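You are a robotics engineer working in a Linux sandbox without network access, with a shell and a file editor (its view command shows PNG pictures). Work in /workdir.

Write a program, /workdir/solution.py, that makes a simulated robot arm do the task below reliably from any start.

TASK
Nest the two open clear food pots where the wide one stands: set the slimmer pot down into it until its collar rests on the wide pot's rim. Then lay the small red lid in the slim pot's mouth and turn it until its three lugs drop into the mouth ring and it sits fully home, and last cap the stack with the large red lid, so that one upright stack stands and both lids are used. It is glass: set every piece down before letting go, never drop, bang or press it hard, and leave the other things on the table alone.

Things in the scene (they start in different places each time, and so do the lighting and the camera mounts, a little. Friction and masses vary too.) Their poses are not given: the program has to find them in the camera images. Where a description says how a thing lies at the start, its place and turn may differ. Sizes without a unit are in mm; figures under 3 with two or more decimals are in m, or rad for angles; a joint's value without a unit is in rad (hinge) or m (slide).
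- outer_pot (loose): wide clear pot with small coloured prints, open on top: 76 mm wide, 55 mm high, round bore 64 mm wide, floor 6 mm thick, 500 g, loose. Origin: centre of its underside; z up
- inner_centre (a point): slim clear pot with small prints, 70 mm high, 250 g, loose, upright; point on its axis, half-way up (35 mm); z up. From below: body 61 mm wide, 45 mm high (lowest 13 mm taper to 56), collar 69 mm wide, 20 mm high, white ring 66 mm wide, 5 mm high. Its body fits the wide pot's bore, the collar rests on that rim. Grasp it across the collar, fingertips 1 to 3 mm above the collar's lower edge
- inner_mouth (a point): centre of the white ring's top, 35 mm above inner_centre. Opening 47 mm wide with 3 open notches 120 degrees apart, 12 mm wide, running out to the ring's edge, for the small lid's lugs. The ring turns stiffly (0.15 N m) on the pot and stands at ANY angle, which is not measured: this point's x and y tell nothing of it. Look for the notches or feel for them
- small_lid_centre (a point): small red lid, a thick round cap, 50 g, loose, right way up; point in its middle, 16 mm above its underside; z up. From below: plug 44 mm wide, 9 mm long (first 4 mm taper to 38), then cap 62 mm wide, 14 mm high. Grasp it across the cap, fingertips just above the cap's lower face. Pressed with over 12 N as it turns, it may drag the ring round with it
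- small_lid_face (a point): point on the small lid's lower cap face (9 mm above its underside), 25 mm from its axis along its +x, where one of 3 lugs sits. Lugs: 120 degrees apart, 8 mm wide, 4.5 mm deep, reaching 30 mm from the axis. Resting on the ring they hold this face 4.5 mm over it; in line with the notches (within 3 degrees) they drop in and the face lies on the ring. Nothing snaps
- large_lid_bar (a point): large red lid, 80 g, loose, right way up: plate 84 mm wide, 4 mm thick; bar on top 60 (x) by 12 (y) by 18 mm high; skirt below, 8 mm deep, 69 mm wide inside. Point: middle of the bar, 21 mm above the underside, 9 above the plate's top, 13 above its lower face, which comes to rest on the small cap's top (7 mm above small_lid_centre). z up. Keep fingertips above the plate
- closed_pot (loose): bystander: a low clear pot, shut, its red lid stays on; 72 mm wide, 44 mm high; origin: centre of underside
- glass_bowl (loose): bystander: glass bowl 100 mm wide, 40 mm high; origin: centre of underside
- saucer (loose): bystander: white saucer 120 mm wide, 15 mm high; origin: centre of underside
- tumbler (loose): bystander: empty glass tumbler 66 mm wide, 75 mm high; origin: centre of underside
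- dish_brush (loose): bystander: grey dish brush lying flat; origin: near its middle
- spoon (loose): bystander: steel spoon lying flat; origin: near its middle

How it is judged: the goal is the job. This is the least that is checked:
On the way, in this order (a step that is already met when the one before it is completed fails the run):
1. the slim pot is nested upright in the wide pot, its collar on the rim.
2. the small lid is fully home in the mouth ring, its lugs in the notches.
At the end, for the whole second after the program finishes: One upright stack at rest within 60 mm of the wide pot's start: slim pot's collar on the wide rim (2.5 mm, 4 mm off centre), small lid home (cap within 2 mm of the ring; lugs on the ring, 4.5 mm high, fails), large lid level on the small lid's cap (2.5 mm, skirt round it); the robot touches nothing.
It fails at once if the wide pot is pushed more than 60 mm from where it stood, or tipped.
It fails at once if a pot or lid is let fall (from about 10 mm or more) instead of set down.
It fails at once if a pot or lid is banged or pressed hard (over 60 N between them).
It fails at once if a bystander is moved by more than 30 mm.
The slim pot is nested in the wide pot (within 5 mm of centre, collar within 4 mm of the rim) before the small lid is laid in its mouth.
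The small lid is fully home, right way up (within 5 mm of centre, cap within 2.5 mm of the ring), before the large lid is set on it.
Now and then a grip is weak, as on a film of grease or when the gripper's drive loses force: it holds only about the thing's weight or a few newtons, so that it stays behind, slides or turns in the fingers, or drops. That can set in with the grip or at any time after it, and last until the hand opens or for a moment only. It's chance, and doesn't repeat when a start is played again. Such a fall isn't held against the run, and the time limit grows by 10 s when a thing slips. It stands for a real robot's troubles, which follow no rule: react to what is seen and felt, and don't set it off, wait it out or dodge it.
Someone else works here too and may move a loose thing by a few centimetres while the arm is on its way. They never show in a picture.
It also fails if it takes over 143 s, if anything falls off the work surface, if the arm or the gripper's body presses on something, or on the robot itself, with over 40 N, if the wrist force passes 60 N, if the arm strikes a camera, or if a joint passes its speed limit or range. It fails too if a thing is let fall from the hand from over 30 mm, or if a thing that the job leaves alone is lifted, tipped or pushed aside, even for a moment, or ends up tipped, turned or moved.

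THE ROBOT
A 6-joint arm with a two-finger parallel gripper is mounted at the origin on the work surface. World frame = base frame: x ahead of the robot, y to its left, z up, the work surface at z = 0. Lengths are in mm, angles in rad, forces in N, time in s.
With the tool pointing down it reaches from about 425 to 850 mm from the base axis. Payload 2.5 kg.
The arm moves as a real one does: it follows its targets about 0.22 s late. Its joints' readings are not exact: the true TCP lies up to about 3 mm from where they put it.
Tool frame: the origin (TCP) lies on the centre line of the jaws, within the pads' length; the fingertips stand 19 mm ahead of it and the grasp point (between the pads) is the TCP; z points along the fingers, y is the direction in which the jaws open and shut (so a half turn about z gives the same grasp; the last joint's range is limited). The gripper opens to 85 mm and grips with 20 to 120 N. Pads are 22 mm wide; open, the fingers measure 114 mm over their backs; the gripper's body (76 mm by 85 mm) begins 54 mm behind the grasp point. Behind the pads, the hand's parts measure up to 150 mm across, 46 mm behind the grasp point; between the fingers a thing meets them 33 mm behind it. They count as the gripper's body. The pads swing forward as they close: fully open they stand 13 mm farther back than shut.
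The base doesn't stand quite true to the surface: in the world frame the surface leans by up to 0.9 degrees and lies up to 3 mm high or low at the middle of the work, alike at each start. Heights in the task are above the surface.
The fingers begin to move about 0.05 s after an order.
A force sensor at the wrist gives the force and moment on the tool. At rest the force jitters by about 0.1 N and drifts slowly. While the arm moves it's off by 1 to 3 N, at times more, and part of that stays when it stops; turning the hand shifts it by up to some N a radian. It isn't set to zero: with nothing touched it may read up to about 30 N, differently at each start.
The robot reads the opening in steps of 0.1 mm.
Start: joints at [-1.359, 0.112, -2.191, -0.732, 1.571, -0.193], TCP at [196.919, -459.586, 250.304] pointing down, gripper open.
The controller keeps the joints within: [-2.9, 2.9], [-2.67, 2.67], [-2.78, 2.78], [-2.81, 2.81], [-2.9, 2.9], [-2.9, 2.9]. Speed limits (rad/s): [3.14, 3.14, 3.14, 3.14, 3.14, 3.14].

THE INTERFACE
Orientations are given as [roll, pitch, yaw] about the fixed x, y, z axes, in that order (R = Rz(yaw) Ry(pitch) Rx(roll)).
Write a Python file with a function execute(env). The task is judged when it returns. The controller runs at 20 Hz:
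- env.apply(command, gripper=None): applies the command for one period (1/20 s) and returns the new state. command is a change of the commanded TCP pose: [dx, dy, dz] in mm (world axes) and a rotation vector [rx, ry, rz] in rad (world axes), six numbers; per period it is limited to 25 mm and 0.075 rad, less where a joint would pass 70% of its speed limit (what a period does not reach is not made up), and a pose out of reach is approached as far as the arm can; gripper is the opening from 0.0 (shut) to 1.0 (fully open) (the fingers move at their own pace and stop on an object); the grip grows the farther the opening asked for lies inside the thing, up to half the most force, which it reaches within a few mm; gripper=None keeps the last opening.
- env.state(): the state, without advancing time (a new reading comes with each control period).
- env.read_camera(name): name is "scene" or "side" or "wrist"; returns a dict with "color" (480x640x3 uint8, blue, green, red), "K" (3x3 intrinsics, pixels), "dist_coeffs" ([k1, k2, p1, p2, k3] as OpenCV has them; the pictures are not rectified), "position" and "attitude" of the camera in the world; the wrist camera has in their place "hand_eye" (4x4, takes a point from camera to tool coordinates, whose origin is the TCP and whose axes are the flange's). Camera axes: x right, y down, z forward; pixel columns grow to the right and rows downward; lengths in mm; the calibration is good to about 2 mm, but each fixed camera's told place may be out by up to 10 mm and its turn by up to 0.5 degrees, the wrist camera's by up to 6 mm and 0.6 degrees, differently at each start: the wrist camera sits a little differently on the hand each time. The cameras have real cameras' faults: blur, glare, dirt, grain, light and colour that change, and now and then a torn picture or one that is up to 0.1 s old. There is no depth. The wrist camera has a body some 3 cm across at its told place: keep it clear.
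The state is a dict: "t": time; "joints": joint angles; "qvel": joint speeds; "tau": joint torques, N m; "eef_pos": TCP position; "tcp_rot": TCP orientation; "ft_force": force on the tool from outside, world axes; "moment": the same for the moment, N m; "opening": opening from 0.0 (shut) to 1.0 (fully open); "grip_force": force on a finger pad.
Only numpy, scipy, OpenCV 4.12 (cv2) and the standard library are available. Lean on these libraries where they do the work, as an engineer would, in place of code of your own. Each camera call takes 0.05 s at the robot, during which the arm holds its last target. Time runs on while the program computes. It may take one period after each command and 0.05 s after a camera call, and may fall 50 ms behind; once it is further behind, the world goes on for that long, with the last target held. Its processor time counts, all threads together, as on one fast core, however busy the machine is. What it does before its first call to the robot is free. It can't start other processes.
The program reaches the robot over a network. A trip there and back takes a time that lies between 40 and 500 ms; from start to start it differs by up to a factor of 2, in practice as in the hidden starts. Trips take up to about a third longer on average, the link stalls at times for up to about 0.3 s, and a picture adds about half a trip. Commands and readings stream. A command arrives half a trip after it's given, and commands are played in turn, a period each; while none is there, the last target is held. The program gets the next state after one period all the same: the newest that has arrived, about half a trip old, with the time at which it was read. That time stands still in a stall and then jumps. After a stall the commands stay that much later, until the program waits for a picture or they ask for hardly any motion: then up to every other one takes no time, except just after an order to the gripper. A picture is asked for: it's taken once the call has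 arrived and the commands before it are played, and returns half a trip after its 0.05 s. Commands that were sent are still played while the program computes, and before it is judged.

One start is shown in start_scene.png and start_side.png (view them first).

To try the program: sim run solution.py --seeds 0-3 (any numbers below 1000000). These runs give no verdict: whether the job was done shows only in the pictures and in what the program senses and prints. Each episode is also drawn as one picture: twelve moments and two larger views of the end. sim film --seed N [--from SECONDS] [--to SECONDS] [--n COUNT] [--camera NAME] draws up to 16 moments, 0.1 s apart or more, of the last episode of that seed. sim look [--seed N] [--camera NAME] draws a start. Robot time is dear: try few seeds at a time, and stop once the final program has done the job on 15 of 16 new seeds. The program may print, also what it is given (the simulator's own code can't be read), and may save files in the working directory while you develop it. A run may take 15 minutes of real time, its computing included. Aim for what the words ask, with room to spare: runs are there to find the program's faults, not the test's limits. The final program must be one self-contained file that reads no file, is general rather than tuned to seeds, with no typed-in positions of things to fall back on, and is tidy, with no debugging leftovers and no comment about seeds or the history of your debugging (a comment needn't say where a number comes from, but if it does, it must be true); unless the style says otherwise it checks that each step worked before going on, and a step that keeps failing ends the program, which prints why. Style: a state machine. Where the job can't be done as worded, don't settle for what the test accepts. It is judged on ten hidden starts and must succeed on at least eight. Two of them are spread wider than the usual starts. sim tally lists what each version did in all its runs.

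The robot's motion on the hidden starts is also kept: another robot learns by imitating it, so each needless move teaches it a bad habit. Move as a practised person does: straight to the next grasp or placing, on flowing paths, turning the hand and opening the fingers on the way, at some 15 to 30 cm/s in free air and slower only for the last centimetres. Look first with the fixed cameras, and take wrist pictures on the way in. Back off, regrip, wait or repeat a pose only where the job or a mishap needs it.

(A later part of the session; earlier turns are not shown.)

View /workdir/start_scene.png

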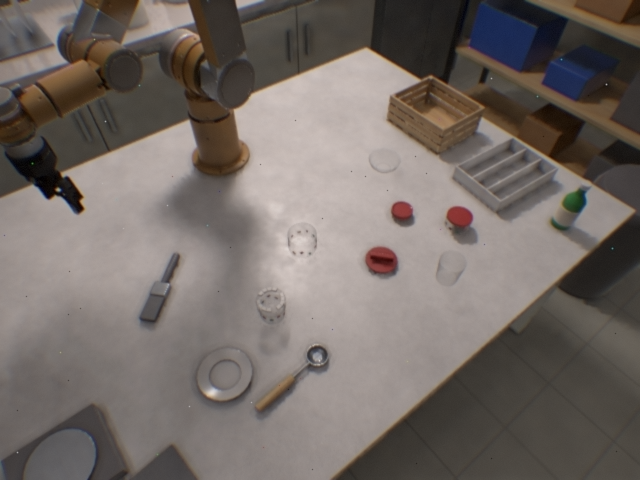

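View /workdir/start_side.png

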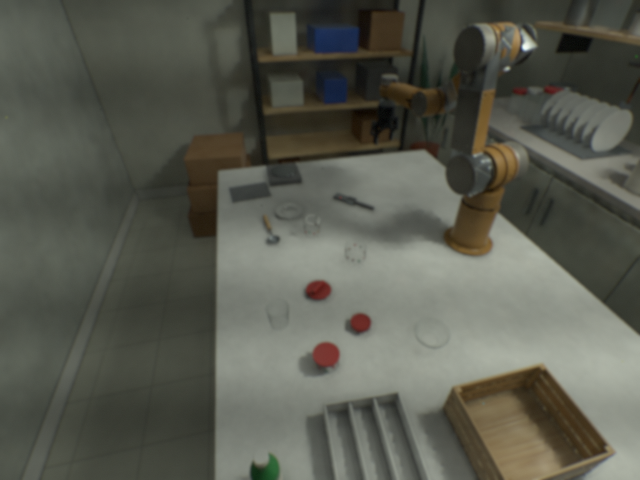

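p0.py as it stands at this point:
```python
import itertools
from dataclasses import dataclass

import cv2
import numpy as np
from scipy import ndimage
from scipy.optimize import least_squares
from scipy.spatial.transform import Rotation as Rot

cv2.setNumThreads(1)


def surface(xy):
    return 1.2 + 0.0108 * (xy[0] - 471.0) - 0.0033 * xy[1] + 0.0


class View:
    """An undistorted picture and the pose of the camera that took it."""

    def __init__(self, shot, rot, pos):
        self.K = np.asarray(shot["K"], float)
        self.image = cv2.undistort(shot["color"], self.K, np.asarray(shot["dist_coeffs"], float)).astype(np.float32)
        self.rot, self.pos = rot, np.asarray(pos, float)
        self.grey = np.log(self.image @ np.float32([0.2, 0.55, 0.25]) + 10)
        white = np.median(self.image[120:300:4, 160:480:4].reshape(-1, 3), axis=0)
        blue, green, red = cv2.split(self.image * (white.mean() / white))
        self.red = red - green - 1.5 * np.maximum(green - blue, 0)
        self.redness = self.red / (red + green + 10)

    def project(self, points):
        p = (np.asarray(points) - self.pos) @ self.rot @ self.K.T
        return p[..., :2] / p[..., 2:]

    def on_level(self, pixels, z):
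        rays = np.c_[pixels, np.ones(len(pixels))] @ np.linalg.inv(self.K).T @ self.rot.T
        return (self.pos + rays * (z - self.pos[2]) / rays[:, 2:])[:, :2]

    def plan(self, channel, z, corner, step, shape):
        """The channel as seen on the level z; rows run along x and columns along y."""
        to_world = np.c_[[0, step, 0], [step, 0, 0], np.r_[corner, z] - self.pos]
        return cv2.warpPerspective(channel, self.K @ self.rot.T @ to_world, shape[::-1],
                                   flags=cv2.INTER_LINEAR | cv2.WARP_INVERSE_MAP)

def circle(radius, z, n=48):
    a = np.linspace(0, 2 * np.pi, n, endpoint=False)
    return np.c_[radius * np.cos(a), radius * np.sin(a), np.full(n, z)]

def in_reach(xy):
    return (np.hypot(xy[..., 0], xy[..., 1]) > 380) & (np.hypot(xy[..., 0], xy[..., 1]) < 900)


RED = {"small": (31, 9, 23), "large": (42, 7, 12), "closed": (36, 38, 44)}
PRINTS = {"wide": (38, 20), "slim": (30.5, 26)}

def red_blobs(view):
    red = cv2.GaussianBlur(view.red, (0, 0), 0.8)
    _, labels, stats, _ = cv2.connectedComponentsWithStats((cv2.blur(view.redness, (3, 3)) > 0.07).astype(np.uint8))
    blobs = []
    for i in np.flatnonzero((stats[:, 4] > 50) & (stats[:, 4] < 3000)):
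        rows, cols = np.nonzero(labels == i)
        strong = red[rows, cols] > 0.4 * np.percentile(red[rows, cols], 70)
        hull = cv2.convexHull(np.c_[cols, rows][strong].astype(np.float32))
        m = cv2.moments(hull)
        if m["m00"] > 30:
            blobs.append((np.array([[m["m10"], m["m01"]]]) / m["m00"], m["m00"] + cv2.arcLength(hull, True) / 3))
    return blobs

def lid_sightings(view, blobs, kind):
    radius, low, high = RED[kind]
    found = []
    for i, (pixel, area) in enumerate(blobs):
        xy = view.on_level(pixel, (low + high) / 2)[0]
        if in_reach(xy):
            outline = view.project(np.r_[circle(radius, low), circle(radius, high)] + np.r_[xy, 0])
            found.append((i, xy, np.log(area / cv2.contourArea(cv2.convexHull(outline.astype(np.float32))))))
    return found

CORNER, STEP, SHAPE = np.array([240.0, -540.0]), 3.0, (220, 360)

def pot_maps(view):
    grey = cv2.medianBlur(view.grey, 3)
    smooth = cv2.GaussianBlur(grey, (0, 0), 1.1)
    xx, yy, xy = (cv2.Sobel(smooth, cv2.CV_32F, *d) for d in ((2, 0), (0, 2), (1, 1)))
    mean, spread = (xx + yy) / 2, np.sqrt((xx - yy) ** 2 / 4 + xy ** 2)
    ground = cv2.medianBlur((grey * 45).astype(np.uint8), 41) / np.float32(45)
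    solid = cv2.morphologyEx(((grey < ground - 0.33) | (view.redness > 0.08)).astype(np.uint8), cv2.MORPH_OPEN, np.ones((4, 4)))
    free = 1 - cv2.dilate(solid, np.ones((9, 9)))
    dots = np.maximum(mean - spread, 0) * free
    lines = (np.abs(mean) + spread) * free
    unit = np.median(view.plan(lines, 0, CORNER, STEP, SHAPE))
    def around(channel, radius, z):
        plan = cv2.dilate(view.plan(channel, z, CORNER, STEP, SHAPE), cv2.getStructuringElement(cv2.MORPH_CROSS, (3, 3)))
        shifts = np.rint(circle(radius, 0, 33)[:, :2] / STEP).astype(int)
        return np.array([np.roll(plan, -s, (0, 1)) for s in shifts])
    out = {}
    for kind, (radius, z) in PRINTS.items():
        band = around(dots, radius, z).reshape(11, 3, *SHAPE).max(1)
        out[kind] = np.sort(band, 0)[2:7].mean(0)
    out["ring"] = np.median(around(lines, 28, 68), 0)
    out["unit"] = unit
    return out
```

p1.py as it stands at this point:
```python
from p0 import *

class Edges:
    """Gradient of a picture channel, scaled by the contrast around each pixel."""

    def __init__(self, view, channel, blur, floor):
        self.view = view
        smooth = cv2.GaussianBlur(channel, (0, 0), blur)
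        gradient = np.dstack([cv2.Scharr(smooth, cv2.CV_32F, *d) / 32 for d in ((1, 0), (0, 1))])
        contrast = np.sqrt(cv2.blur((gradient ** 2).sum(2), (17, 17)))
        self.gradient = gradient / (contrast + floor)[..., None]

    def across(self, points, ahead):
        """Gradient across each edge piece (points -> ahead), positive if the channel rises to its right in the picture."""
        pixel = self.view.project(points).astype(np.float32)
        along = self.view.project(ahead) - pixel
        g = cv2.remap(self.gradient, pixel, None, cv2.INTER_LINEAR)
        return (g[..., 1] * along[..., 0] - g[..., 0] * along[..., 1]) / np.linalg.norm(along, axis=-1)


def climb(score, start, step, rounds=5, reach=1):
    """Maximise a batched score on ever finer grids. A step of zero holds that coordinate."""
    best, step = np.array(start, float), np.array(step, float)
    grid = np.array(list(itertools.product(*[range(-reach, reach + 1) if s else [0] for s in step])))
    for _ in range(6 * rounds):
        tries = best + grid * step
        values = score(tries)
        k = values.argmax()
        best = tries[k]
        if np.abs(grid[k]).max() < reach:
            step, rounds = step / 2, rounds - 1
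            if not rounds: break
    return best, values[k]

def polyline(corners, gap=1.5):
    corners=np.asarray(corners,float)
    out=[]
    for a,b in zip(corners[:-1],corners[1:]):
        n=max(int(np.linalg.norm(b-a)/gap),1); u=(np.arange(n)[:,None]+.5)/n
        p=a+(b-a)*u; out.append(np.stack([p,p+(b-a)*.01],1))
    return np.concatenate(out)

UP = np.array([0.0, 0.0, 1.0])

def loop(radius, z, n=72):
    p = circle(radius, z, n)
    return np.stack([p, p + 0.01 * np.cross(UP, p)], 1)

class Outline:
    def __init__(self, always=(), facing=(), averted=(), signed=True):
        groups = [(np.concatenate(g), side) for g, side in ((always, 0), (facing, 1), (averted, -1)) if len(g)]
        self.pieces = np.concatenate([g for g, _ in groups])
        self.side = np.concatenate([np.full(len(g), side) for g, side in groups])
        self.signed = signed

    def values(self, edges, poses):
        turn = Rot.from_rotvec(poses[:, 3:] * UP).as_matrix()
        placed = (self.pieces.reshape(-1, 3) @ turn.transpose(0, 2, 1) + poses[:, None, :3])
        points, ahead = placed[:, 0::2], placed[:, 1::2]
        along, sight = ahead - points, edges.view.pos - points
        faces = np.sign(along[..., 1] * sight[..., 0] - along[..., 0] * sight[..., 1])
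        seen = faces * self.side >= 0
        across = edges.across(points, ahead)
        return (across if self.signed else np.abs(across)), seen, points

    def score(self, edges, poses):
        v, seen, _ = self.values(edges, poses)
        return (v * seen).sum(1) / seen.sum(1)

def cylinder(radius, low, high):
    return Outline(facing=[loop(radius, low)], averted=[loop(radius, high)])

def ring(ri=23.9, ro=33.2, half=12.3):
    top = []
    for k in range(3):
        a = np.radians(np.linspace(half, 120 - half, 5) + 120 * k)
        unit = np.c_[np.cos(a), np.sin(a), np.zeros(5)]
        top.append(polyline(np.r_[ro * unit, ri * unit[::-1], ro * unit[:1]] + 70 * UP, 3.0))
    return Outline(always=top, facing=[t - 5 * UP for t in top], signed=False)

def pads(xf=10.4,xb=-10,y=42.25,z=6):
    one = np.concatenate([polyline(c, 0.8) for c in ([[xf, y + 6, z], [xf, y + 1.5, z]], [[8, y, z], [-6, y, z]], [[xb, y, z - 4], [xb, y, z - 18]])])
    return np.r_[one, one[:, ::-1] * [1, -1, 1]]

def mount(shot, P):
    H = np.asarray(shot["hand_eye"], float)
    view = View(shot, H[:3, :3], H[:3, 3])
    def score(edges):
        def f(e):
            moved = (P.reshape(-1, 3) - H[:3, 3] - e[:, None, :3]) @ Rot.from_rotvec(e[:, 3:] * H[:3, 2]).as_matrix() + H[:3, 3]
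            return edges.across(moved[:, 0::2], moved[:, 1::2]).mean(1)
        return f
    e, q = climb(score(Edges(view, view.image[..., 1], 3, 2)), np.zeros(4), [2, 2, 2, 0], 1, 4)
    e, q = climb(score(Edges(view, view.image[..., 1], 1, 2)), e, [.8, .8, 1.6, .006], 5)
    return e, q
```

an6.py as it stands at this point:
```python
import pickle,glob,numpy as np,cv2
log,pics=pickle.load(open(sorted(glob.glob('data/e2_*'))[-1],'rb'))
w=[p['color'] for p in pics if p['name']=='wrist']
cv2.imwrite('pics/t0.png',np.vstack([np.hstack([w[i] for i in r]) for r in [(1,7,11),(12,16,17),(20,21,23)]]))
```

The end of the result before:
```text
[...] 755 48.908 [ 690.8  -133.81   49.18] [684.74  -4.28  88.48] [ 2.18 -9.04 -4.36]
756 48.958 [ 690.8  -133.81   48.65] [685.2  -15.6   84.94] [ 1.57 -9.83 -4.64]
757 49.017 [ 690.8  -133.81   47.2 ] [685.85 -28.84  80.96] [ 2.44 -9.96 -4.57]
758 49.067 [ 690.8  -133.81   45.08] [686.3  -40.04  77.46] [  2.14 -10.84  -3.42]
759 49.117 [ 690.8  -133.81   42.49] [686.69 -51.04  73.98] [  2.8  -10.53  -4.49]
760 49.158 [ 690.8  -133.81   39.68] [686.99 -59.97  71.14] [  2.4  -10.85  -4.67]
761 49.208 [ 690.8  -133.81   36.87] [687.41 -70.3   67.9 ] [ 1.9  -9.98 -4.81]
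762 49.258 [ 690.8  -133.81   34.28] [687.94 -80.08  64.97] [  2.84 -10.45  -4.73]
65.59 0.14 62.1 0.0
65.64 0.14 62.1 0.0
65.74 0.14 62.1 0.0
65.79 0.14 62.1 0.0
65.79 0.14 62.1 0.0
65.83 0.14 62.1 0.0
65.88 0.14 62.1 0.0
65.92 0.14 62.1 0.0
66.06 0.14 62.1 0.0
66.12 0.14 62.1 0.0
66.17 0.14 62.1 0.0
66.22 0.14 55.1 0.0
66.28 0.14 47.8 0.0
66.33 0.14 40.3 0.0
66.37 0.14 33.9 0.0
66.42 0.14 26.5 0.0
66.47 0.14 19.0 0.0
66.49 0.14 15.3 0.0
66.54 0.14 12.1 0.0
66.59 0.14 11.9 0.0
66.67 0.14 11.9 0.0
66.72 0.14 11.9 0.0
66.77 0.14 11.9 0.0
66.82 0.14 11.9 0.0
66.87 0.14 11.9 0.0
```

```bash
cd /workdir; cat > solution.py <<'E'
"""Nest the slim pot in the wide pot, twist the small lid home and cap the stack with the large lid.

The fixed cameras find the pieces roughly. One wrist picture on the way in fixes each grasp and each
placing, the open fingertips serving to correct the wrist camera's told place. Pieces are set down by
feel, and the small lid's lugs find their notches by feel as well.

Lengths are in mm. A pose is [x, y, z, yaw] in the surface frame: the base frame tilted so that the work
surface is z = 0. A piece's pose is that of the centre of its underside.
"""
import itertools
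from collections import Counter, deque
from dataclasses import dataclass

import cv2
import numpy as np
from scipy.signal import windows
from scipy.spatial.transform import Rotation as Rot

cv2.setNumThreads(1)

DT = 0.05
UP = np.array([0.0, 0.0, 1.0])
RISE = np.array([0.0, 0.0, 1.0, 0.0])
TURN = np.array([0.0, 0.0, 0.0, 1.0])

# The work surface in the base frame, calibrated by touching it with the fingertips.
SURFACE_TILT = Rot.from_rotvec([-0.0033, -0.0108, 0.0])
SURFACE_ORIGIN = np.array([0.0, 0.0, -3.9])

START_POSITION, START_YAW = np.array([196.919, -459.586, 250.304]), -1.166
STROKE = 85.0
REACH = (435.0, 840.0)
WRIST_RANGE = 2.6        # rad, how far the last joint is planned to either side
SHOULDER_OFFSET = 100.0  # sideways offset of the TCP from the plane of the arm
CRUISE, SPIN = 270.0, 1.25  # mm/s, rad/s
TRAVEL_HEIGHT = 122.0    # of the TCP: the empty hand clears everything


class Failure(Exception):
    """The job cannot go on."""


def heading(yaw):
    return np.array([np.cos(yaw), np.sin(yaw)])


def turned(xy, yaw):
    c, s = heading(yaw)
    return np.array([c * xy[0] - s * xy[1], s * xy[0] + c * xy[1]])


def wrapped(angle, period=2 * np.pi):
    return (angle + period / 2) % period - period / 2


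def apart(a, b):
    return float(np.hypot(a[0] - b[0], a[1] - b[1]))


# ---------------------------------------------------------------------------------------------------
# Pictures and outline fitting

class View:
    """An undistorted picture and the pose of the camera that took it."""

    def __init__(self, shot, rot, pos):
        self.K = np.asarray(shot["K"], float)
        self.rot, self.pos = rot, np.asarray(pos, float)
        self.image = cv2.undistort(shot["color"], self.K, np.asarray(shot["dist_coeffs"], float)).astype(np.float32)
        self.grey = np.log(self.image @ np.float32([0.2, 0.55, 0.25]) + 10)
        white = np.median(self.image[40:280:4, 80:560:4].reshape(-1, 3), axis=0) + 1
        blue, green, red = cv2.split(self.image * (white.mean() / white))
        self.red = red - green - 1.5 * np.maximum(green - blue, 0)
        self.redness = self.red / (red + green + 10)

    def project(self, points):
        p = (points - self.pos) @ (self.rot @ self.K.T)
        return p[..., :2] / p[..., 2:]

    def on_level(self, pixel, z):
        """Where the ray through a pixel meets the level z."""
        ray = self.rot @ np.linalg.solve(self.K, np.r_[pixel, 1])
        return (self.pos + ray * (z - self.pos[2]) / ray[2])[:2]

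    def plan(self, channel, z, corner, step, shape):
        """A channel as seen on the level z; the row index runs along x and the column index along y."""
        to_world = np.c_[[0, step, 0], [step, 0, 0], np.r_[corner, z] - self.pos]
        return cv2.warpPerspective(channel, self.K @ self.rot.T @ to_world, shape[::-1],
                                   flags=cv2.INTER_LINEAR | cv2.WARP_INVERSE_MAP)


class Edges:
    """The gradient of a picture channel, scaled by the contrast around each pixel."""

    def __init__(self, view, channel, blur, floor):
        self.view = view
        smooth = cv2.GaussianBlur(channel, (0, 0), blur)
        gx, gy = (cv2.Scharr(smooth, cv2.CV_32F, *d, scale=1 / 32) for d in ((1, 0), (0, 1)))
        contrast = cv2.sqrt(np.maximum(cv2.blur(gx * gx + gy * gy, (17, 17)), 0)) + floor
        self.gradient = cv2.merge([gx / contrast, gy / contrast])

    def across(self, points, ahead):
        """How steeply the channel rises to the right of each stroke from a point to the one ahead of it."""
        pixel = self.view.project(points)
        along = self.view.project(ahead) - pixel
        g = cv2.remap(self.gradient, pixel.astype(np.float32), None, cv2.INTER_LINEAR)
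        return (g[..., 1] * along[..., 0] - g[..., 0] * along[..., 1]) / np.hypot(along[..., 0], along[..., 1])


def circle(radius, z, n=48):
    a = np.linspace(0, 2 * np.pi, n, endpoint=False)
    return np.c_[radius * np.cos(a), radius * np.sin(a), np.full(n, z)]


def circle_strokes(radius, z, n=72):
    points = circle(radius, z, n)
    return np.stack([points, points + 0.01 * np.cross(UP, points)], 1)


def line_strokes(corners, gap):
    strokes = []
    for a, b in itertools.pairwise(np.asarray(corners, float)):
        n = max(int(np.linalg.norm(b - a) / gap), 1)
        points = a + (b - a) * (np.arange(n)[:, None] + 0.5) / n
        strokes.append(np.stack([points, points + 0.01 * (b - a)], 1))
    return np.concatenate(strokes)


class Outline:
    """The edges of an upright thing, as short strokes that run anticlockwise round its material.

    An edge shows always, or only where the wall it bounds faces the camera, or only where it is averted.
    """

    def __init__(self, always=(), facing=(), averted=(), signed=True):
        groups = [(np.concatenate(g), side) for g, side in ((always, 0), (facing, 1), (averted, -1)) if g]
        self.strokes = np.concatenate([g for g, _ in groups]).reshape(-1, 3)
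        self.side = np.concatenate([np.full(len(g), side) for g, side in groups])
        self.signed = signed

    def score(self, edges, poses):
        """Mean edge strength along the visible strokes, for each of the poses."""
        placed = self.strokes @ Rot.from_rotvec(poses[:, 3:] * UP).inv().as_matrix() + poses[:, None, :3]
        points, ahead = placed[:, 0::2], placed[:, 1::2]
        along, sight = ahead - points, edges.view.pos - points
        seen = (along[..., 1] * sight[..., 0] - along[..., 0] * sight[..., 1]) * self.side >= 0
        strength = edges.across(points, ahead)
        return ((strength if self.signed else np.abs(strength)) * seen).sum(1) / seen.sum(1)


def cylinder_outline(radius, low, high):
    return Outline(facing=[circle_strokes(radius, low)], averted=[circle_strokes(radius, high)])


def ring_outline():
    """The slim pot's mouth ring: three sectors of four flat segments each, with a notch between them."""
    tops = []
    for first in (0, 120, 240):
        a = np.radians(first + np.linspace(12.3, 107.7, 5))
        spokes = np.c_[np.cos(a), np.sin(a), np.zeros(5)]
        tops.append(line_strokes(np.r_[33.2 * spokes, 23.9 * spokes[::-1], 33.2 * spokes[:1]] + 70 * UP, 3.0))
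    return Outline(always=tops, facing=[top - 5 * UP for top in tops], signed=False)


def climb(score, start, step, rounds=4, span=1):
    """Maximise a batched score on ever finer grids. A step of zero holds that coordinate."""
    best, step = np.array(start, float), np.array(step, float)
    grid = np.array(list(itertools.product(*[range(-span, span + 1) if s else [0] for s in step])))
    for _ in range(5 * rounds):
        tries = best + grid * step
        values = score(tries)
        k = values.argmax()
        best = tries[k]
        if np.abs(grid[k]).max() < span:
            step, rounds = step / 2, rounds - 1
            if not rounds:
                break
    return best, float(values[k])


def peaks(score, count, spacing):
    """The highest well separated maxima of a map, as (index pair, value)."""
    score, found = score.copy(), []
    for _ in range(count):
        _, value, _, (col, row) = cv2.minMaxLoc(score)
        found.append((np.array([row, col]), value))
        cv2.circle(score, (col, row), int(spacing), -1.0, -1)
    return found


def circle_votes(view, channel, z, radii, corner, step, shape, floor):
    """For each cell of a plan of the level z: how well edges of either sign follow circles about it."""
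    plan = cv2.GaussianBlur(view.plan(channel, z, corner, step, shape), (0, 0), 0.9)
    gx, gy = (cv2.Scharr(plan, cv2.CV_32F, *d, scale=1 / 32) for d in ((1, 0), (0, 1)))
    energy = gx * gx + gy * gy + floor ** 2
    half = int(max(radii) / step) + 3
    dy, dx = np.mgrid[-half:half + 1, -half:half + 1]
    weight = sum(np.exp(-0.5 * (np.hypot(dx, dy) - r / step) ** 2) for r in radii)
    kernel = weight / weight.sum() * np.exp(2j * np.arctan2(dy, dx))
    return (cv2.filter2D((gx * gx - gy * gy) / energy, -1, kernel.real, borderType=cv2.BORDER_CONSTANT)
            + cv2.filter2D(2 * gx * gy / energy, -1, kernel.imag, borderType=cv2.BORDER_CONSTANT))


def bar_yaw(view, pose):
    """Direction of the large lid's bar: that of the lines within its plate."""
    plan = view.plan(np.log(view.image[..., 2] + 10), pose[2] + 21, pose[:2] - 30, 0.75, (81, 81))
    plan = cv2.GaussianBlur(plan, (0, 0), 1.5) - cv2.GaussianBlur(plan, (0, 0), 6)
    along_x, along_y = np.gradient(plan)
    inside = np.hypot(*np.mgrid[-40:41, -40:41]) < 30
    return np.angle(((along_x + 1j * along_y)[inside] ** 2).sum()) / 2 + np.pi / 2


# ---------------------------------------------------------------------------------------------------
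# The pieces

@dataclass(frozen=True)
class Piece:
    label: str
    outline: Outline
    radius: float
    height: float
    circles: tuple        # (height, radii) of the circles it is first sought by in a wrist picture
    min_fit: float        # least outline score that counts as seeing it
    red: bool = False
    width: float = 0.0    # between the pads
    opening: float = 0.0  # of the fingers on the way in and out
    tips: float = 0.0     # height of the fingertips above its underside when held
    base: str = ""        # the piece it goes on
    entry: float = 0.0    # height of its underside when it first meets the stack
    seat: float = 0.0     # height of its underside when home


PIECES = {
    "wide": Piece("wide pot", cylinder_outline(38, 0, 55), 38, 55, (55, (38,)), 0.8),
    "slim": Piece("slim pot", ring_outline(), 34.5, 70, (70, (23.6, 32.9)), 0.85,
                  width=69, opening=85, tips=47.7, base="wide", entry=55, seat=10),
    "small": Piece("small lid", cylinder_outline(30.1, 9, 23), 31, 23, (21, (30.5,)), 0.9, red=True,
                   width=62, opening=78, tips=11.5, base="slim", entry=80, seat=71),
    "large": Piece("large lid", cylinder_outline(41.4, 6, 12), 42, 30, (11, (41.5,)), 0.8, red=True,
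                   width=12, opening=36, tips=15.5, base="small", entry=94, seat=86),
}
ORDER = ("slim", "small", "large")
LUG_DEPTH = 4.5


def fingertip_lead(opening):
    """How far the fingertips stand ahead of the TCP."""
    return np.interp(opening, [12, 36, 62, 69, 78, 85], [19, 18, 13.5, 11.5, 8.6, 6])


def piece_edges(view, piece):
    return Edges(view, -view.red, 1.0, 2.0) if piece.red else Edges(view, view.grey, 0.8, 0.003)


def locate(view, name, near, within, free_height=False):
    """Fit a piece's outline in a wrist picture near a pose. Returns the best pose and its score."""
    piece = PIECES[name]
    edges = piece_edges(view, piece)
    z, radii = piece.circles
    step = 0.75
    half = int((within + piece.radius + 5) / step)
    corner = near[:2] - half * step
    channel, floor = (view.red, 3.0) if piece.red else (view.grey, 0.006)
    votes = circle_votes(view, channel, near[2] + z, radii, corner, step, (2 * half + 1,) * 2, floor)
    votes[np.hypot(*np.mgrid[-half:half + 1, -half:half + 1]) * step > within] = -1

    def score(poses):
        return piece.outline.score(edges, poses)

    notched = name == "slim"
    fits = []
    for cell, _ in peaks(votes, 3, 3 / step):
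        pose = np.r_[corner + cell * step, near[2], 0]
        if notched:
            tries = pose + np.radians(np.arange(0, 120, 2))[:, None] * TURN
            pose = tries[score(tries).argmax()]
        fits.append(climb(score, pose, [0.8, 0.8, 0, 0.025 * notched], 2))
    pose = max(fits, key=lambda fit: fit[1])[0]
    return climb(score, pose, [0.4, 0.4, 0.8 * free_height, 0.01 * notched], 3)


def locate_in_depth(view, name, near, within, below, above):
    """Fit a piece whose height is in doubt, too."""
    fits = [locate(view, name, near + dz * RISE, within, True) for dz in np.arange(-below, above + 1, 6.0)]
    return max(fits, key=lambda fit: fit[1])


# ---------------------------------------------------------------------------------------------------
# The fixed cameras

PLAN_CORNER, PLAN_STEP, PLAN_SHAPE = np.array([200.0, -570.0]), 3.0, (230, 380)
RED_LIDS = {"small": (30, 9, 23), "large": (42, 7, 12), "closed": (35.5, 38, 44)}  # radius, bottom, top
PRINT_BANDS = {"wide": (38, 20), "slim": (30.5, 26)}                               # radius, height


def in_work_area(xy):
    distance = np.hypot(xy[..., 0], xy[..., 1])
    return (distance > REACH[0] - 60) & (distance < REACH[1] + 30) & (xy[..., 0] > PLAN_CORNER[0])


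def red_blobs(view):
    """Centre and area, in pixels, of each red patch."""
    red = cv2.GaussianBlur(view.red, (0, 0), 0.8)
    _, labels, stats, _ = cv2.connectedComponentsWithStats((cv2.blur(view.redness, (3, 3)) > 0.07).astype(np.uint8))
    blobs = []
    for label in np.flatnonzero((stats[:, cv2.CC_STAT_AREA] > 50) & (stats[:, cv2.CC_STAT_AREA] < 3000)):
        rows, cols = np.nonzero(labels == label)
        strong = red[rows, cols] >= 0.4 * np.percentile(red[rows, cols], 70)
        hull = cv2.convexHull(np.c_[cols, rows][strong].astype(np.float32))
        m = cv2.moments(hull)
        if m["m00"] > 30:
            blobs.append((np.array([m["m10"], m["m01"]]) / m["m00"], m["m00"] + cv2.arcLength(hull, True) / 3))
    return blobs


def lid_sightings(view, blobs, name):
    """Each blob taken as the named lid: (blob number, place, misfit in size)."""
    radius, low, high = RED_LIDS[name]
    rims = np.r_[circle(radius, low), circle(radius, high)]
    sightings = []
    for number, (pixel, area) in enumerate(blobs):
        xy = view.on_level(pixel, (low + high) / 2)
        if in_work_area(xy):
            expected = cv2.contourArea(cv2.convexHull(view.project(rims + np.r_[xy, 0]).astype(np.float32)))
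            sightings.append((number, xy, np.log(area / expected)))
    return sightings


def find_lids(scene, side, names):
    """Give each lid the red blob that suits it in size and in parallax between the two cameras."""
    scene_blobs, side_blobs = red_blobs(scene), red_blobs(side)
    options = []
    for name in names:
        seconds = lid_sightings(side, side_blobs, name)
        choices = [(12.0, name, None)]
        for number, xy, misfit in lid_sightings(scene, scene_blobs, name):
            parallax = min([(apart(xy, other) / 14) ** 2 + ((size + 0.08) / 0.15) ** 2 for _, other, size in seconds] + [6])
            choices.append(((misfit / 0.08) ** 2 + parallax, number, xy))
        options.append(choices)
    distinct = (c for c in itertools.product(*options) if len({blob for _, blob, _ in c}) == len(c))
    best = min(distinct, key=lambda c: sum(cost for cost, _, _ in c))
    return {name: xy for name, (_, _, xy) in zip(names, best) if xy is not None}


def pot_evidence(view):
    """Plans of how well dark dots follow each pot's band of prints, and lines the slim pot's ring."""
    grey = cv2.medianBlur(view.grey, 3)
    smooth = cv2.GaussianBlur(grey, (0, 0), 1.1)
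    xx, yy, xy = (cv2.Sobel(smooth, cv2.CV_32F, *d) for d in ((2, 0), (0, 2), (1, 1)))
    mean, spread = (xx + yy) / 2, np.sqrt((xx - yy) ** 2 / 4 + xy ** 2)
    ground = cv2.medianBlur((grey * 45).astype(np.uint8), 41) / np.float32(45)
    opaque = ((grey < ground - 0.33) | (view.redness > 0.08)).astype(np.uint8)
    clear = 1 - cv2.dilate(cv2.morphologyEx(opaque, cv2.MORPH_OPEN, np.ones((4, 4))), np.ones((9, 9)))

    def by_sector(channel, radius, z):
        plan = view.plan(channel * clear, z, PLAN_CORNER, PLAN_STEP, PLAN_SHAPE)
        plan = cv2.dilate(plan, cv2.getStructuringElement(cv2.MORPH_CROSS, (3, 3)))
        shifts = np.rint(circle(radius, 0, 33)[:, :2] / PLAN_STEP).astype(int)
        sectors = np.array([np.roll(plan, -s, (0, 1)) for s in shifts]).reshape(11, 3, *PLAN_SHAPE).max(1)
        return np.sort(sectors, 0)[2:7].mean(0)

    evidence = {name: by_sector(np.maximum(mean - spread, 0), *band) for name, band in PRINT_BANDS.items()}
    evidence["ring"] = by_sector(np.abs(mean) + spread, 28, 68)
    return evidence


def plan_cells():
    return PLAN_CORNER + PLAN_STEP * np.moveaxis(np.indices(PLAN_SHAPE), 0, -1)


def find_pots(scene, side, names, taken):
    """Find the named pots by their prints, away from the places already taken."""
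    slack = np.ones((9, 9))
    first, second = pot_evidence(scene), pot_evidence(side)
    both = {key: first[key] + 0.7 * cv2.dilate(second[key], slack) for key in first}
    cells = plan_cells()
    allowed = in_work_area(cells)
    for xy in taken:
        allowed &= np.linalg.norm(cells - xy[:2], axis=-1) > 55
    spots = [cell for cell, value in peaks(np.maximum(both["wide"], both["slim"]) * allowed, len(names), 22) if value > 0.02]
    near = {key: cv2.dilate(plan, slack) for key, plan in both.items()}
    spots.sort(key=lambda c: (near["slim"] - near["wide"] + 0.2 * near["ring"])[tuple(c)])
    return {name: cells[tuple(cell)] for name, cell in zip(names, spots)} if len(spots) == len(names) else {}


def find_tumbler(scene, taken):
    """The best match for the one tall bystander, away from the places already taken."""
    grey = cv2.medianBlur(scene.grey, 3)
    rim, foot = (circle_votes(scene, grey, z, (radius,), PLAN_CORNER, PLAN_STEP, PLAN_SHAPE, 0.006)
                 for radius, z in ((33, 75), (28, 0)))
    cells = plan_cells()
    allowed = in_work_area(cells)
    for xy in taken:
        allowed &= np.linalg.norm(cells - xy[:2], axis=-1) > 70
    return cells[tuple(peaks(np.minimum(rim, foot) * allowed, 1, 1)[0][0])]


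# ---------------------------------------------------------------------------------------------------
# The robot

def pad_strokes():
    """The free edges of the two fully open pads, in the tool frame."""
    front, back, inner, tip = 10.4, -9.4, 42.25, 5.0
    one = np.concatenate([line_strokes(edge, 0.8) for edge in (
        [[front, inner + 6, tip], [front, inner + 1.5, tip]],
        [[8, inner, tip], [-6, inner, tip]],
        [[back, inner, tip - 4], [back, inner, tip - 18]])])
    return np.r_[one, one[:, ::-1] * [1, -1, 1]].reshape(-1, 3)


def calibrate_mount(shot):
    """Shift and roll the wrist camera until the open pads lie where the picture shows them."""
    told = np.asarray(shot["hand_eye"], float)
    rot, pos = told[:3, :3], told[:3, 3]
    view, pads = View(shot, rot, pos), pad_strokes()

    def scorer(blur):
        edges = Edges(view, view.image[..., 1], blur, 2.0)

        def score(errors):
            moved = (pads - pos - errors[:, None, :3]) @ Rot.from_rotvec(errors[:, 3:] * rot[:, 2]).as_matrix() + pos
            return edges.across(moved[:, 0::2], moved[:, 1::2]).mean(1)
        return score

    error, _ = climb(scorer(3.0), np.zeros(4), [2, 2, 2, 0], 1, 5)
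    error, fit = climb(scorer(1.0), error, [0.8, 0.8, 1.6, 0.006], 5)
    return Rot.from_rotvec(error[3] * rot[:, 2]).as_matrix() @ rot, pos + error[:3], fit


def pointing_down(yaw):
    return Rot.from_euler("xyz", [np.pi, 0, yaw])


def to_surface(position):
    return SURFACE_TILT.inv().apply(position - SURFACE_ORIGIN)


class Robot:
    """Streams poses to the arm and keeps what it last heard from it."""

    def __init__(self, env):
        self.env = env
        self.sent = (START_POSITION, pointing_down(START_YAW))
        self.target = np.r_[to_surface(START_POSITION), START_YAW]
        self.order = STROKE
        self.forces = deque(maxlen=40)
        self.mount, self.mount_fit = None, 0.0
        self.hear(env.state())

    def hear(self, state):
        self.time = state["t"]
        self.attitude = SURFACE_TILT.inv() * Rot.from_euler("xyz", state["tcp_rot"])
        ahead = self.attitude.apply([1, 0, 0])
        base_turn = state["joints"][0] - state["joints"][5]
        yaw = base_turn + wrapped(np.arctan2(ahead[1], ahead[0]) - base_turn)
        self.pose = np.r_[to_surface(state["eef_pos"]), yaw]
        self.opening = state["opening"] * STROKE
        self.grip = state["grip_force"]
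        self.forces.append(state["ft_force"][2])

    def force(self, samples=3):
        """The vertical force on the tool, not zeroed."""
        return float(np.median(list(self.forces)[-samples:]))

    def step(self, target=None, opening=None):
        if target is not None:
            self.target = np.array(target, float)
        position = SURFACE_TILT.apply(self.target[:3]) + SURFACE_ORIGIN
        attitude = SURFACE_TILT * pointing_down(self.target[3])
        command = np.r_[position - self.sent[0], (attitude * self.sent[1].inv()).as_rotvec()]
        self.sent = (position, attitude)
        if opening is not None:
            self.order = opening
        self.hear(self.env.apply(command, None if opening is None else opening / STROKE))

    def wait(self, until, limit):
        """Hold still until the condition is met, or for at most limit seconds. Returns whether it was met."""
        for _ in range(int(limit / DT)):
            if until():
                return True
            self.step()
        return until()

    def path(self, legs, blend):
        """Poses, one per period, through the legs' (end pose, speed), with the corners rounded over blend seconds."""
        times, knots = [0.0], [self.target]
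        for end, speed in legs:
            start = knots[-1]
            line = np.linspace(start, end, 21)
            radius = np.hypot(line[:, 0], line[:, 1])
            line[:, :2] *= np.maximum(min(REACH[0] + 10, radius[0], radius[-1]) / radius, 1)[:, None]
            run = np.linalg.norm(np.diff(line[:, :3], axis=0), axis=1)
            times.extend(times[-1] + np.cumsum(np.maximum(run / speed, abs(end[3] - start[3]) / 20 / SPIN) + 1e-6))
            knots.extend(line[1:])
        window = windows.hann(int(round(blend / DT)) + 1)[1:-1]
        ticks = np.arange(2 - len(window), np.ceil(times[-1] / DT) + len(window)) * DT
        return np.column_stack([np.convolve(np.interp(ticks, times, axis), window / window.sum(), "valid")
                                for axis in np.transpose(knots)])

    def move(self, legs, blend=0.6, opening=None, unless=None):
        """Follow the legs. If unless() comes true on the way, brake and return False."""
        for number, pose in enumerate(self.path(legs, blend)):
            velocity = pose - self.target
            self.step(pose, opening if number == 0 else None)
            if unless is not None and unless():
                for share in (0.7, 0.4, 0.15):
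                    self.step(self.target + share * velocity)
                return False
        return True

    def settle(self):
        """Give the lagging arm time to come to rest before the next call reaches it."""
        for _ in range(5):
            self.step()
        self.wait(lambda: np.linalg.norm((self.pose - self.target) * [1, 1, 1, 100]) < 6, 1.5)

    def picture(self, name):
        shot = self.env.read_camera(name)
        self.hear(self.env.state())
        return shot

    def fixed_view(self, name):
        shot = self.picture(name)
        rot = SURFACE_TILT.inv() * Rot.from_euler("xyz", shot["attitude"])
        return View(shot, rot.as_matrix(), to_surface(shot["position"]))

    def wrist_view(self):
        shot = self.picture("wrist")
        if self.mount_fit < 1.5 and self.opening > STROKE - 0.5:
            rot, pos, fit = calibrate_mount(shot)
            if fit > self.mount_fit:
                self.mount, self.mount_fit = (rot, pos), fit
        rot, pos = self.mount
        return View(shot, self.attitude.as_matrix() @ rot, self.pose[:3] + self.attitude.apply(pos))


# ---------------------------------------------------------------------------------------------------
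# The job

GRASP_LOOK_BACK = 35.0  # the hand stops this far short of a piece for its picture
PLACE_LOOK_BACK = 70.0  # and this far short of the stack, to see past the piece it holds
HOVER = 20.0            # a carried piece's clearance above the stack
SQUEEZE = 3.0           # how far inside a piece the fingers are sent


def yaw_choices(xy, fixed=None):
    """Hand yaws the last joint allows at a place: any, or those in line with a given direction."""
    middle = np.arctan2(xy[1], xy[0]) - np.arcsin(SHOULDER_OFFSET / np.hypot(xy[0], xy[1]))
    if fixed is None:
        return middle + np.linspace(-WRIST_RANGE, WRIST_RANGE, 41)
    yaws = middle + wrapped(fixed - middle, np.pi) + np.array([-np.pi, 0, np.pi])
    return yaws[np.abs(yaws - middle) < WRIST_RANGE]


class Job:
    """The state machine. Each state is a method that returns the next one."""

    def __init__(self, env):
        self.robot = Robot(env)
        self.poses = {}       # of the pieces, as last known
        self.bystanders = []  # (place, radius, height)
        self.todo = list(ORDER)
        self.held = None      # pose of the carried piece in the hand
        self.bias = 0.0       # by how much the wrist camera misjudges its height there
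        self.setbacks = Counter()

    def run(self):
        state = self.survey
        while state is not None:
            state = state()

    @property
    def name(self):
        return self.todo[0]

    @property
    def piece(self):
        return PIECES[self.name]

    def say(self, text):
        print(f"{self.robot.time:5.1f} s  {text}")

    def setback(self, what, limit=3):
        self.setbacks[what] += 1
        if self.setbacks[what] > limit:
            raise Failure(f"{what}, {self.setbacks[what]} times")
        self.say(what)

    # -- planning

    def visit_cost(self, start, xy, yaw, look_back, fingers_at, skip):
        """Roughly the seconds it takes to look at a place and go there, plus penalties for tight spots."""
        look = xy[:2] - look_back * heading(yaw)
        travel, turn = apart(start, look) / CRUISE, abs(yaw - start[3])
        cost = max(travel, turn / SPIN) + travel + 0.25 * turn
        cost += 0.1 * max(REACH[0] - np.hypot(*look), np.hypot(*look) - REACH[1], 0)
        things = [(pose, PIECES[name].radius, pose[2] + PIECES[name].height)
                  for name, pose in self.poses.items() if name not in skip]
        for place, radius, top in things + self.bystanders:
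            if top > fingers_at - 8:
                along, across = np.abs(turned(place[:2] - xy[:2], -yaw))
                half_span = np.interp(top - fingers_at, [20, 50], [57, 75])
                gap = np.hypot(max(along - 18, 0), max(across - half_span, 0)) - radius
                cost += 0.08 * max(25 - gap, 0)
        return cost

    def place_plan(self, start):
        """The best (cost, yaw) for bringing the piece to the stack."""
        piece, stack = self.piece, self.poses[self.piece.base]
        skip = ("wide",) + ORDER[:ORDER.index(self.name) + 1]
        return min((self.visit_cost(start, stack, yaw, PLACE_LOOK_BACK, piece.seat + piece.tips, skip), yaw)
                   for yaw in yaw_choices(stack))

    def grasp_yaw(self):
        pose = self.poses[self.name]
        yaws = yaw_choices(pose, pose[3]) if self.name == "large" else yaw_choices(pose)[::2]
        return min(yaws, key=lambda yaw: self.place_plan(np.r_[pose[:3], yaw])[0] + self.visit_cost(
            self.robot.target, pose, yaw, GRASP_LOOK_BACK, pose[2] + self.piece.tips, (self.name,)))

    def hand_for(self, xy, z, yaw):
        """The hand pose that brings the carried piece to a place and height."""
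        return np.r_[xy[:2] - turned(self.held, yaw), z - self.held[2], yaw]

    def carried(self):
        """Where the carried piece is."""
        hand = self.robot.pose
        return hand + np.r_[turned(self.held, hand[3]), self.held[2:]]

    def lost_grip(self):
        return self.robot.opening < self.piece.width - 0.6 * SQUEEZE

    def travel(self, goal, opening=None, unless=None):
        """Rise clear if the hand is low, and go to the goal."""
        here = self.robot.target
        clear = min(goal[2], TRAVEL_HEIGHT + 30)
        legs = [(np.r_[here[:2], clear, here[3]], 200.0)] if here[2] < clear - 3 else []
        return self.robot.move(legs + [(goal, CRUISE)], opening=opening, unless=unless)

    # -- states

    def survey(self):
        scene, side = self.robot.fixed_view("scene"), self.robot.fixed_view("side")
        found = find_lids(scene, side, list(RED_LIDS))
        found.update(find_pots(scene, side, ["wide", "slim"], list(found.values())))
        missing = [PIECES[name].label for name in PIECES if name not in found]
        if missing:
            self.setback(f"the fixed cameras do not show the {' or the '.join(missing)}")
            return self.survey
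        self.poses = {name: np.r_[found[name], 0, 0] for name in PIECES}
        self.poses["large"][3] = bar_yaw(scene, self.poses["large"])
        self.bystanders = [(find_tumbler(scene, list(found.values())), 33, 75)]
        if "closed" in found:
            self.bystanders.append((found["closed"], 36, 44))
        return self.approach

    def approach(self):
        """Go to just short of the piece and find it with the wrist camera."""
        robot, piece, guess = self.robot, self.piece, self.poses[self.name]
        yaw = self.grasp_yaw()
        height = max(TRAVEL_HEIGHT, guess[2] + piece.height + 45)
        self.travel(np.r_[guess[:2] - GRASP_LOOK_BACK * heading(yaw), height, yaw])
        robot.settle()
        view = robot.wrist_view()
        pose, fit = locate(view, self.name, guess, 65)
        DEBUG("grasp look", view, self.name, guess, pose, fit)
        if fit < piece.min_fit:
            raise Failure("not seen")
        if self.name == "large":
            pose[3] = bar_yaw(view, pose)
        self.poses[self.name] = pose
        return self.grasp

    def grasp(self):
        robot, piece, pose = self.robot, self.piece, self.poses[self.name]
        yaw = robot.target[3]
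        if self.name == "large":
            yaw += wrapped(pose[3] - yaw, np.pi)
        goal = np.r_[pose[:2], pose[2] + piece.tips + fingertip_lead(piece.width), yaw]
        above = goal + (piece.height - piece.tips + 10) * RISE
        robot.move([(above, 170.0), (goal, 55.0)], 0.5, opening=piece.opening)
        for _ in range(4):
            robot.step()
        robot.step(opening=piece.width - SQUEEZE)
        robot.wait(lambda: robot.opening < piece.width + 1.5 and robot.grip > 3 or self.lost_grip(), 1.6)
        self.say(f"grasp {robot.opening:.1f} {robot.grip:.1f} {robot.pose - goal}")
        offset = turned(pose[:2] - robot.pose[:2], -yaw)
        self.held = np.array([offset[0], 0, pose[2] - robot.pose[2], pose[3] - yaw])
        return self.carry

    def carry(self):
        """Bring the piece to just short of the stack, and measure both in one picture."""
        robot, piece = self.robot, self.piece
        guess = self.poses[piece.base]
        yaw = self.place_plan(robot.target)[1]
        if not self.travel(self.hand_for(guess[:2] - PLACE_LOOK_BACK * heading(yaw), piece.entry + HOVER, yaw), unless=self.lost_grip):
            raise Failure("lost")
        robot.settle()
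        view = robot.wrist_view()
        expected = self.carried()
        pose, fit = locate(view, self.name, expected, 10)
        DEBUG("held", view, self.name, expected, pose, fit)
        self.held[:2] = turned(pose[:2] - robot.pose[:2], -robot.pose[3])
        self.say(f"held {self.held} {robot.opening:.1f} {robot.grip:.1f}")
        pose, fit = locate(view, piece.base, guess, 55)
        DEBUG("place look", view, piece.base, guess, pose, fit)
        if fit < PIECES[piece.base].min_fit:
            raise Failure("base not seen")
        self.poses[piece.base] = pose
        return self.lower

    def press(self, tare, floor, lead, firm):
        robot = self.robot
        for _ in range(200):
            if robot.force() - tare > firm:
                return True
            z = max(robot.target[2] - 0.3, robot.pose[2] - lead, floor)
            lead += 0.01
            robot.step(np.r_[robot.target[:2], min(z, robot.target[2]), robot.target[3]])
        return False

    def lower(self):
        robot, piece = self.robot, self.piece
        stack, yaw = self.poses[piece.base], robot.target[3]
        tare = robot.force()
        rest = piece.seat + (LUG_DEPTH if self.name == "small" else 0)
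        legs = [(self.hand_for(stack, piece.entry + 12, yaw), 150.0), (self.hand_for(stack, piece.entry - 1, yaw), 30.0),
                (self.hand_for(stack, rest + 2, yaw), 70.0 if self.name == "slim" else 20.0)]
        robot.move(legs, 0.5)
        ok = self.press(tare, robot.target[2] - 10, 0.7 if self.name == "small" else 1.2, 3)
        self.say(f"contact {ok} {self.carried() - np.r_[stack[:2], rest, 0]}")
        if self.name == "small":
            robot.wait(lambda: False, 0.8)
            sign = 1 if yaw < np.mean(yaw_choices(stack)) else -1
            for _ in range(110):
                robot.step(robot.target + sign * 0.022 * TURN)
            robot.wait(lambda: False, 0.8)
            ok = self.press(tare, robot.target[2] - 10, 1.2, 3)
            self.say(f"contact {ok} {self.carried() - np.r_[stack[:2], rest, 0]}")
        return self.release

    def release(self):
        robot, piece = self.robot, self.piece
        robot.step(opening=piece.opening)
        robot.wait(lambda: False, 0.25)
        view = robot.wrist_view()
        expected = self.carried()
        pose, fit = locate(view, self.name, expected, 10)
        DEBUG("released", view, self.name, expected, pose, fit)
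        self.poses[self.name] = np.r_[pose[:2], piece.seat, pose[3]]
        self.todo.pop(0)
        if self.todo:
            return self.approach
        robot.move([(robot.target + 50 * RISE, 150.0)])
        return None


def execute(env):
    job = Job(env)
    try:
        job.run()
    except Failure as failure:
        job.say(f"stopped: {failure}")
E
cat > tail.txt <<'E'

# ---- development recorder
import pickle, time as _time
np.set_printoptions(suppress=True, precision=2, linewidth=200)
_LOG=[]; _PICS=[]; _FITS=[]; _J=[]
def DEBUG(tag, view, name, guess, pose, fit):
    _FITS.append((tag,len(_PICS)-1,view.rot,view.pos,name,np.array(guess),np.array(pose),fit))
    print('       ',tag,name,np.array(guess),(pose-guess)[:3],round(fit,2))
class _Env:
    def __init__(s,e): s.e=e
    def state(s): return s.e.state()
    def apply(s,c,g=None):
        st=s.e.apply(c,g); _LOG.append((st,_J[0].robot.target.copy(),g,_J[0].robot.pose)); return st
    def read_camera(s,n):
        c=s.e.read_camera(n); _PICS.append(dict(c,name=n,after=s.e.state(),step=len(_LOG))); return c
_init=Job.__init__
def _i(s,env): _J.append(s); _init(s,env)
Job.__init__=_i
_execute=execute
def execute(env):
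    try: _execute(_Env(env))
    finally:
        k='%05d'%(abs(_PICS[0]['position'][0]*1000)%1e5); print('key',k,'mount fit',round(_J[0].robot.mount_fit,2))
        pickle.dump((_LOG,_PICS,_FITS),open('data/r_%s.pkl'%k,'wb'))
E
cat > an13.py <<'E'
from solution import *
import glob,pickle,time
rows=[]
for g in sorted(glob.glob('data/g_*')):
    x=pickle.load(open(g,'rb'))
    V=[View(x[n],(SURFACE_TILT.inv()*Rot.from_euler('xyz',x[n]['attitude'])).as_matrix(),to_surface(x[n]['position'])) for n in['scene','side']]
    t=time.time(); f=find_lids(*V,list(RED_LIDS)); f.update(find_pots(*V,['wide','slim'],list(f.values()))); f['tumbler']=find_tumbler(V[0],list(f.values())); y=bar_yaw(V[0],np.r_[f['large'],0,0]); print(g,round(time.time()-t,2),{k:v.round().tolist() for k,v in f.items()})
    im=V[0].image.astype(np.uint8)
    for k,v in f.items():
        u=V[0].project(np.r_[v,20]).astype(int); cv2.putText(im,k[:2],(u[0]+14,u[1]),0,.5,(255,0,0)); cv2.circle(im,tuple(u),2,(0,255,0),-1)
    cv2.polylines(im,[V[0].project(np.array([np.r_[f['large']+s*60*heading(y),25] for s in(-1,1)])).astype(np.int32)],False,(0,255,255))
    rows.append(im[120:420,130:560])
cv2.imwrite('pics/t0.png',np.vstack([np.hstack(rows[i*4:i*4+4]) for i in range(4)]))
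E
python3 an13.py
```

View /workdir/pics/t0.png

```text
data/g_27720.pkl 0.23 {'small': [499.0, -174.0], 'large': [452.0, 194.0], 'closed': [713.0, 343.0], 'wide': [506.0, 33.0], 'slim': [695.0, 57.0], 'tumbler': [770.0, 204.0]}
data/g_28336.pkl 0.22 {'small': [413.0, 181.0], 'large': [437.0, -116.0], 'closed': [698.0, 330.0], 'wide': [449.0, 39.0], 'slim': [554.0, -117.0], 'tumbler': [773.0, -204.0]}
data/g_34164.pkl 0.16 {'small': [559.0, 140.0], 'large': [571.0, -92.0], 'closed': [651.0, 390.0], 'wide': [467.0, 87.0], 'slim': [455.0, -138.0], 'tumbler': [752.0, -183.0]}
data/g_35092.pkl 0.17 {'small': [605.0, 186.0], 'large': [643.0, -62.0], 'closed': [668.0, 332.0], 'wide': [488.0, 135.0], 'slim': [599.0, -258.0], 'tumbler': [782.0, 234.0]}
data/g_36841.pkl 0.18 {'small': [602.0, 141.0], 'large': [454.0, 148.0], 'closed': [697.0, 368.0], 'wide': [482.0, -132.0], 'slim': [617.0, -150.0], 'tumbler': [791.0, -171.0]}
data/g_37422.pkl 0.16 {'small': [700.0, 8.0], 'large': [532.0, 168.0], 'closed': [668.0, 345.0], 'wide': [599.0, -21.0], 'slim': [416.0, -165.0], 'tumbler': [800.0, -177.0]}
data/g_39070.pkl 0.14 {'small': [669.0, -21.0], 'large': [553.0, -187.0], 'closed': [691.0, 404.0], 'wide': [575.0, 30.0], 'slim': [575.0, 213.0], 'tumbler': [767.0, 258.0]}
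data/g_39527.pkl 0.15 {'small': [471.0, -178.0], 'large': [678.0, 77.0], 'closed': [663.0, 401.0], 'wide': [578.0, -51.0], 'slim': [596.0, 135.0], 'tumbler': [803.0, -207.0]}
data/g_40014.pkl 0.15 {'small': [606.0, 72.0], 'large': [582.0, -125.0], 'closed': [672.0, 332.0], 'wide': [491.0, 117.0], 'slim': [569.0, 264.0], 'tumbler': [710.0, -408.0]}
data/g_42548.pkl 0.14 {'small': [563.0, 161.0], 'large': [610.0, -65.0], 'closed': [691.0, 349.0], 'wide': [413.0, 105.0], 'slim': [530.0, -231.0], 'tumbler': [809.0, -204.0]}
data/g_49983.pkl 0.19 {'small': [673.0, 114.0], 'large': [504.0, -276.0], 'closed': [681.0, 360.0], 'wide': [485.0, -36.0], 'slim': [572.0, 117.0], 'tumbler': [809.0, -201.0]}
data/g_51998.pkl 0.2 {'small': [716.0, -17.0], 'large': [561.0, 258.0], 'closed': [636.0, 333.0], 'wide': [593.0, -21.0], 'slim': [428.0, -270.0], 'tumbler': [698.0, -414.0]}
data/g_52355.pkl 0.19 {'small': [603.0, -68.0], 'large': [563.0, 217.0], 'closed': [674.0, 357.0], 'wide': [491.0, 57.0], 'slim': [524.0, -219.0], 'tumbler': [806.0, -201.0]}
data/g_52866.pkl 0.19 {'small': [582.0, -282.0], 'large': [523.0, 251.0], 'closed': [715.0, 324.0], 'wide': [488.0, -93.0], 'slim': [653.0, 3.0], 'tumbler': [737.0, 168.0]}
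data/g_56530.pkl 0.19 {'small': [469.0, -148.0], 'large': [608.0, -1.0], 'closed': [668.0, 362.0], 'wide': [524.0, 126.0], 'slim': [371.0, 258.0], 'tumbler': [788.0, -180.0]}
data/g_70152.pkl 0.17 {'small': [635.0, -56.0], 'large': [552.0, 183.0], 'closed': [663.0, 333.0], 'wide': [464.0, 24.0], 'slim': [530.0, -90.0], 'tumbler': [758.0, 210.0]}
```

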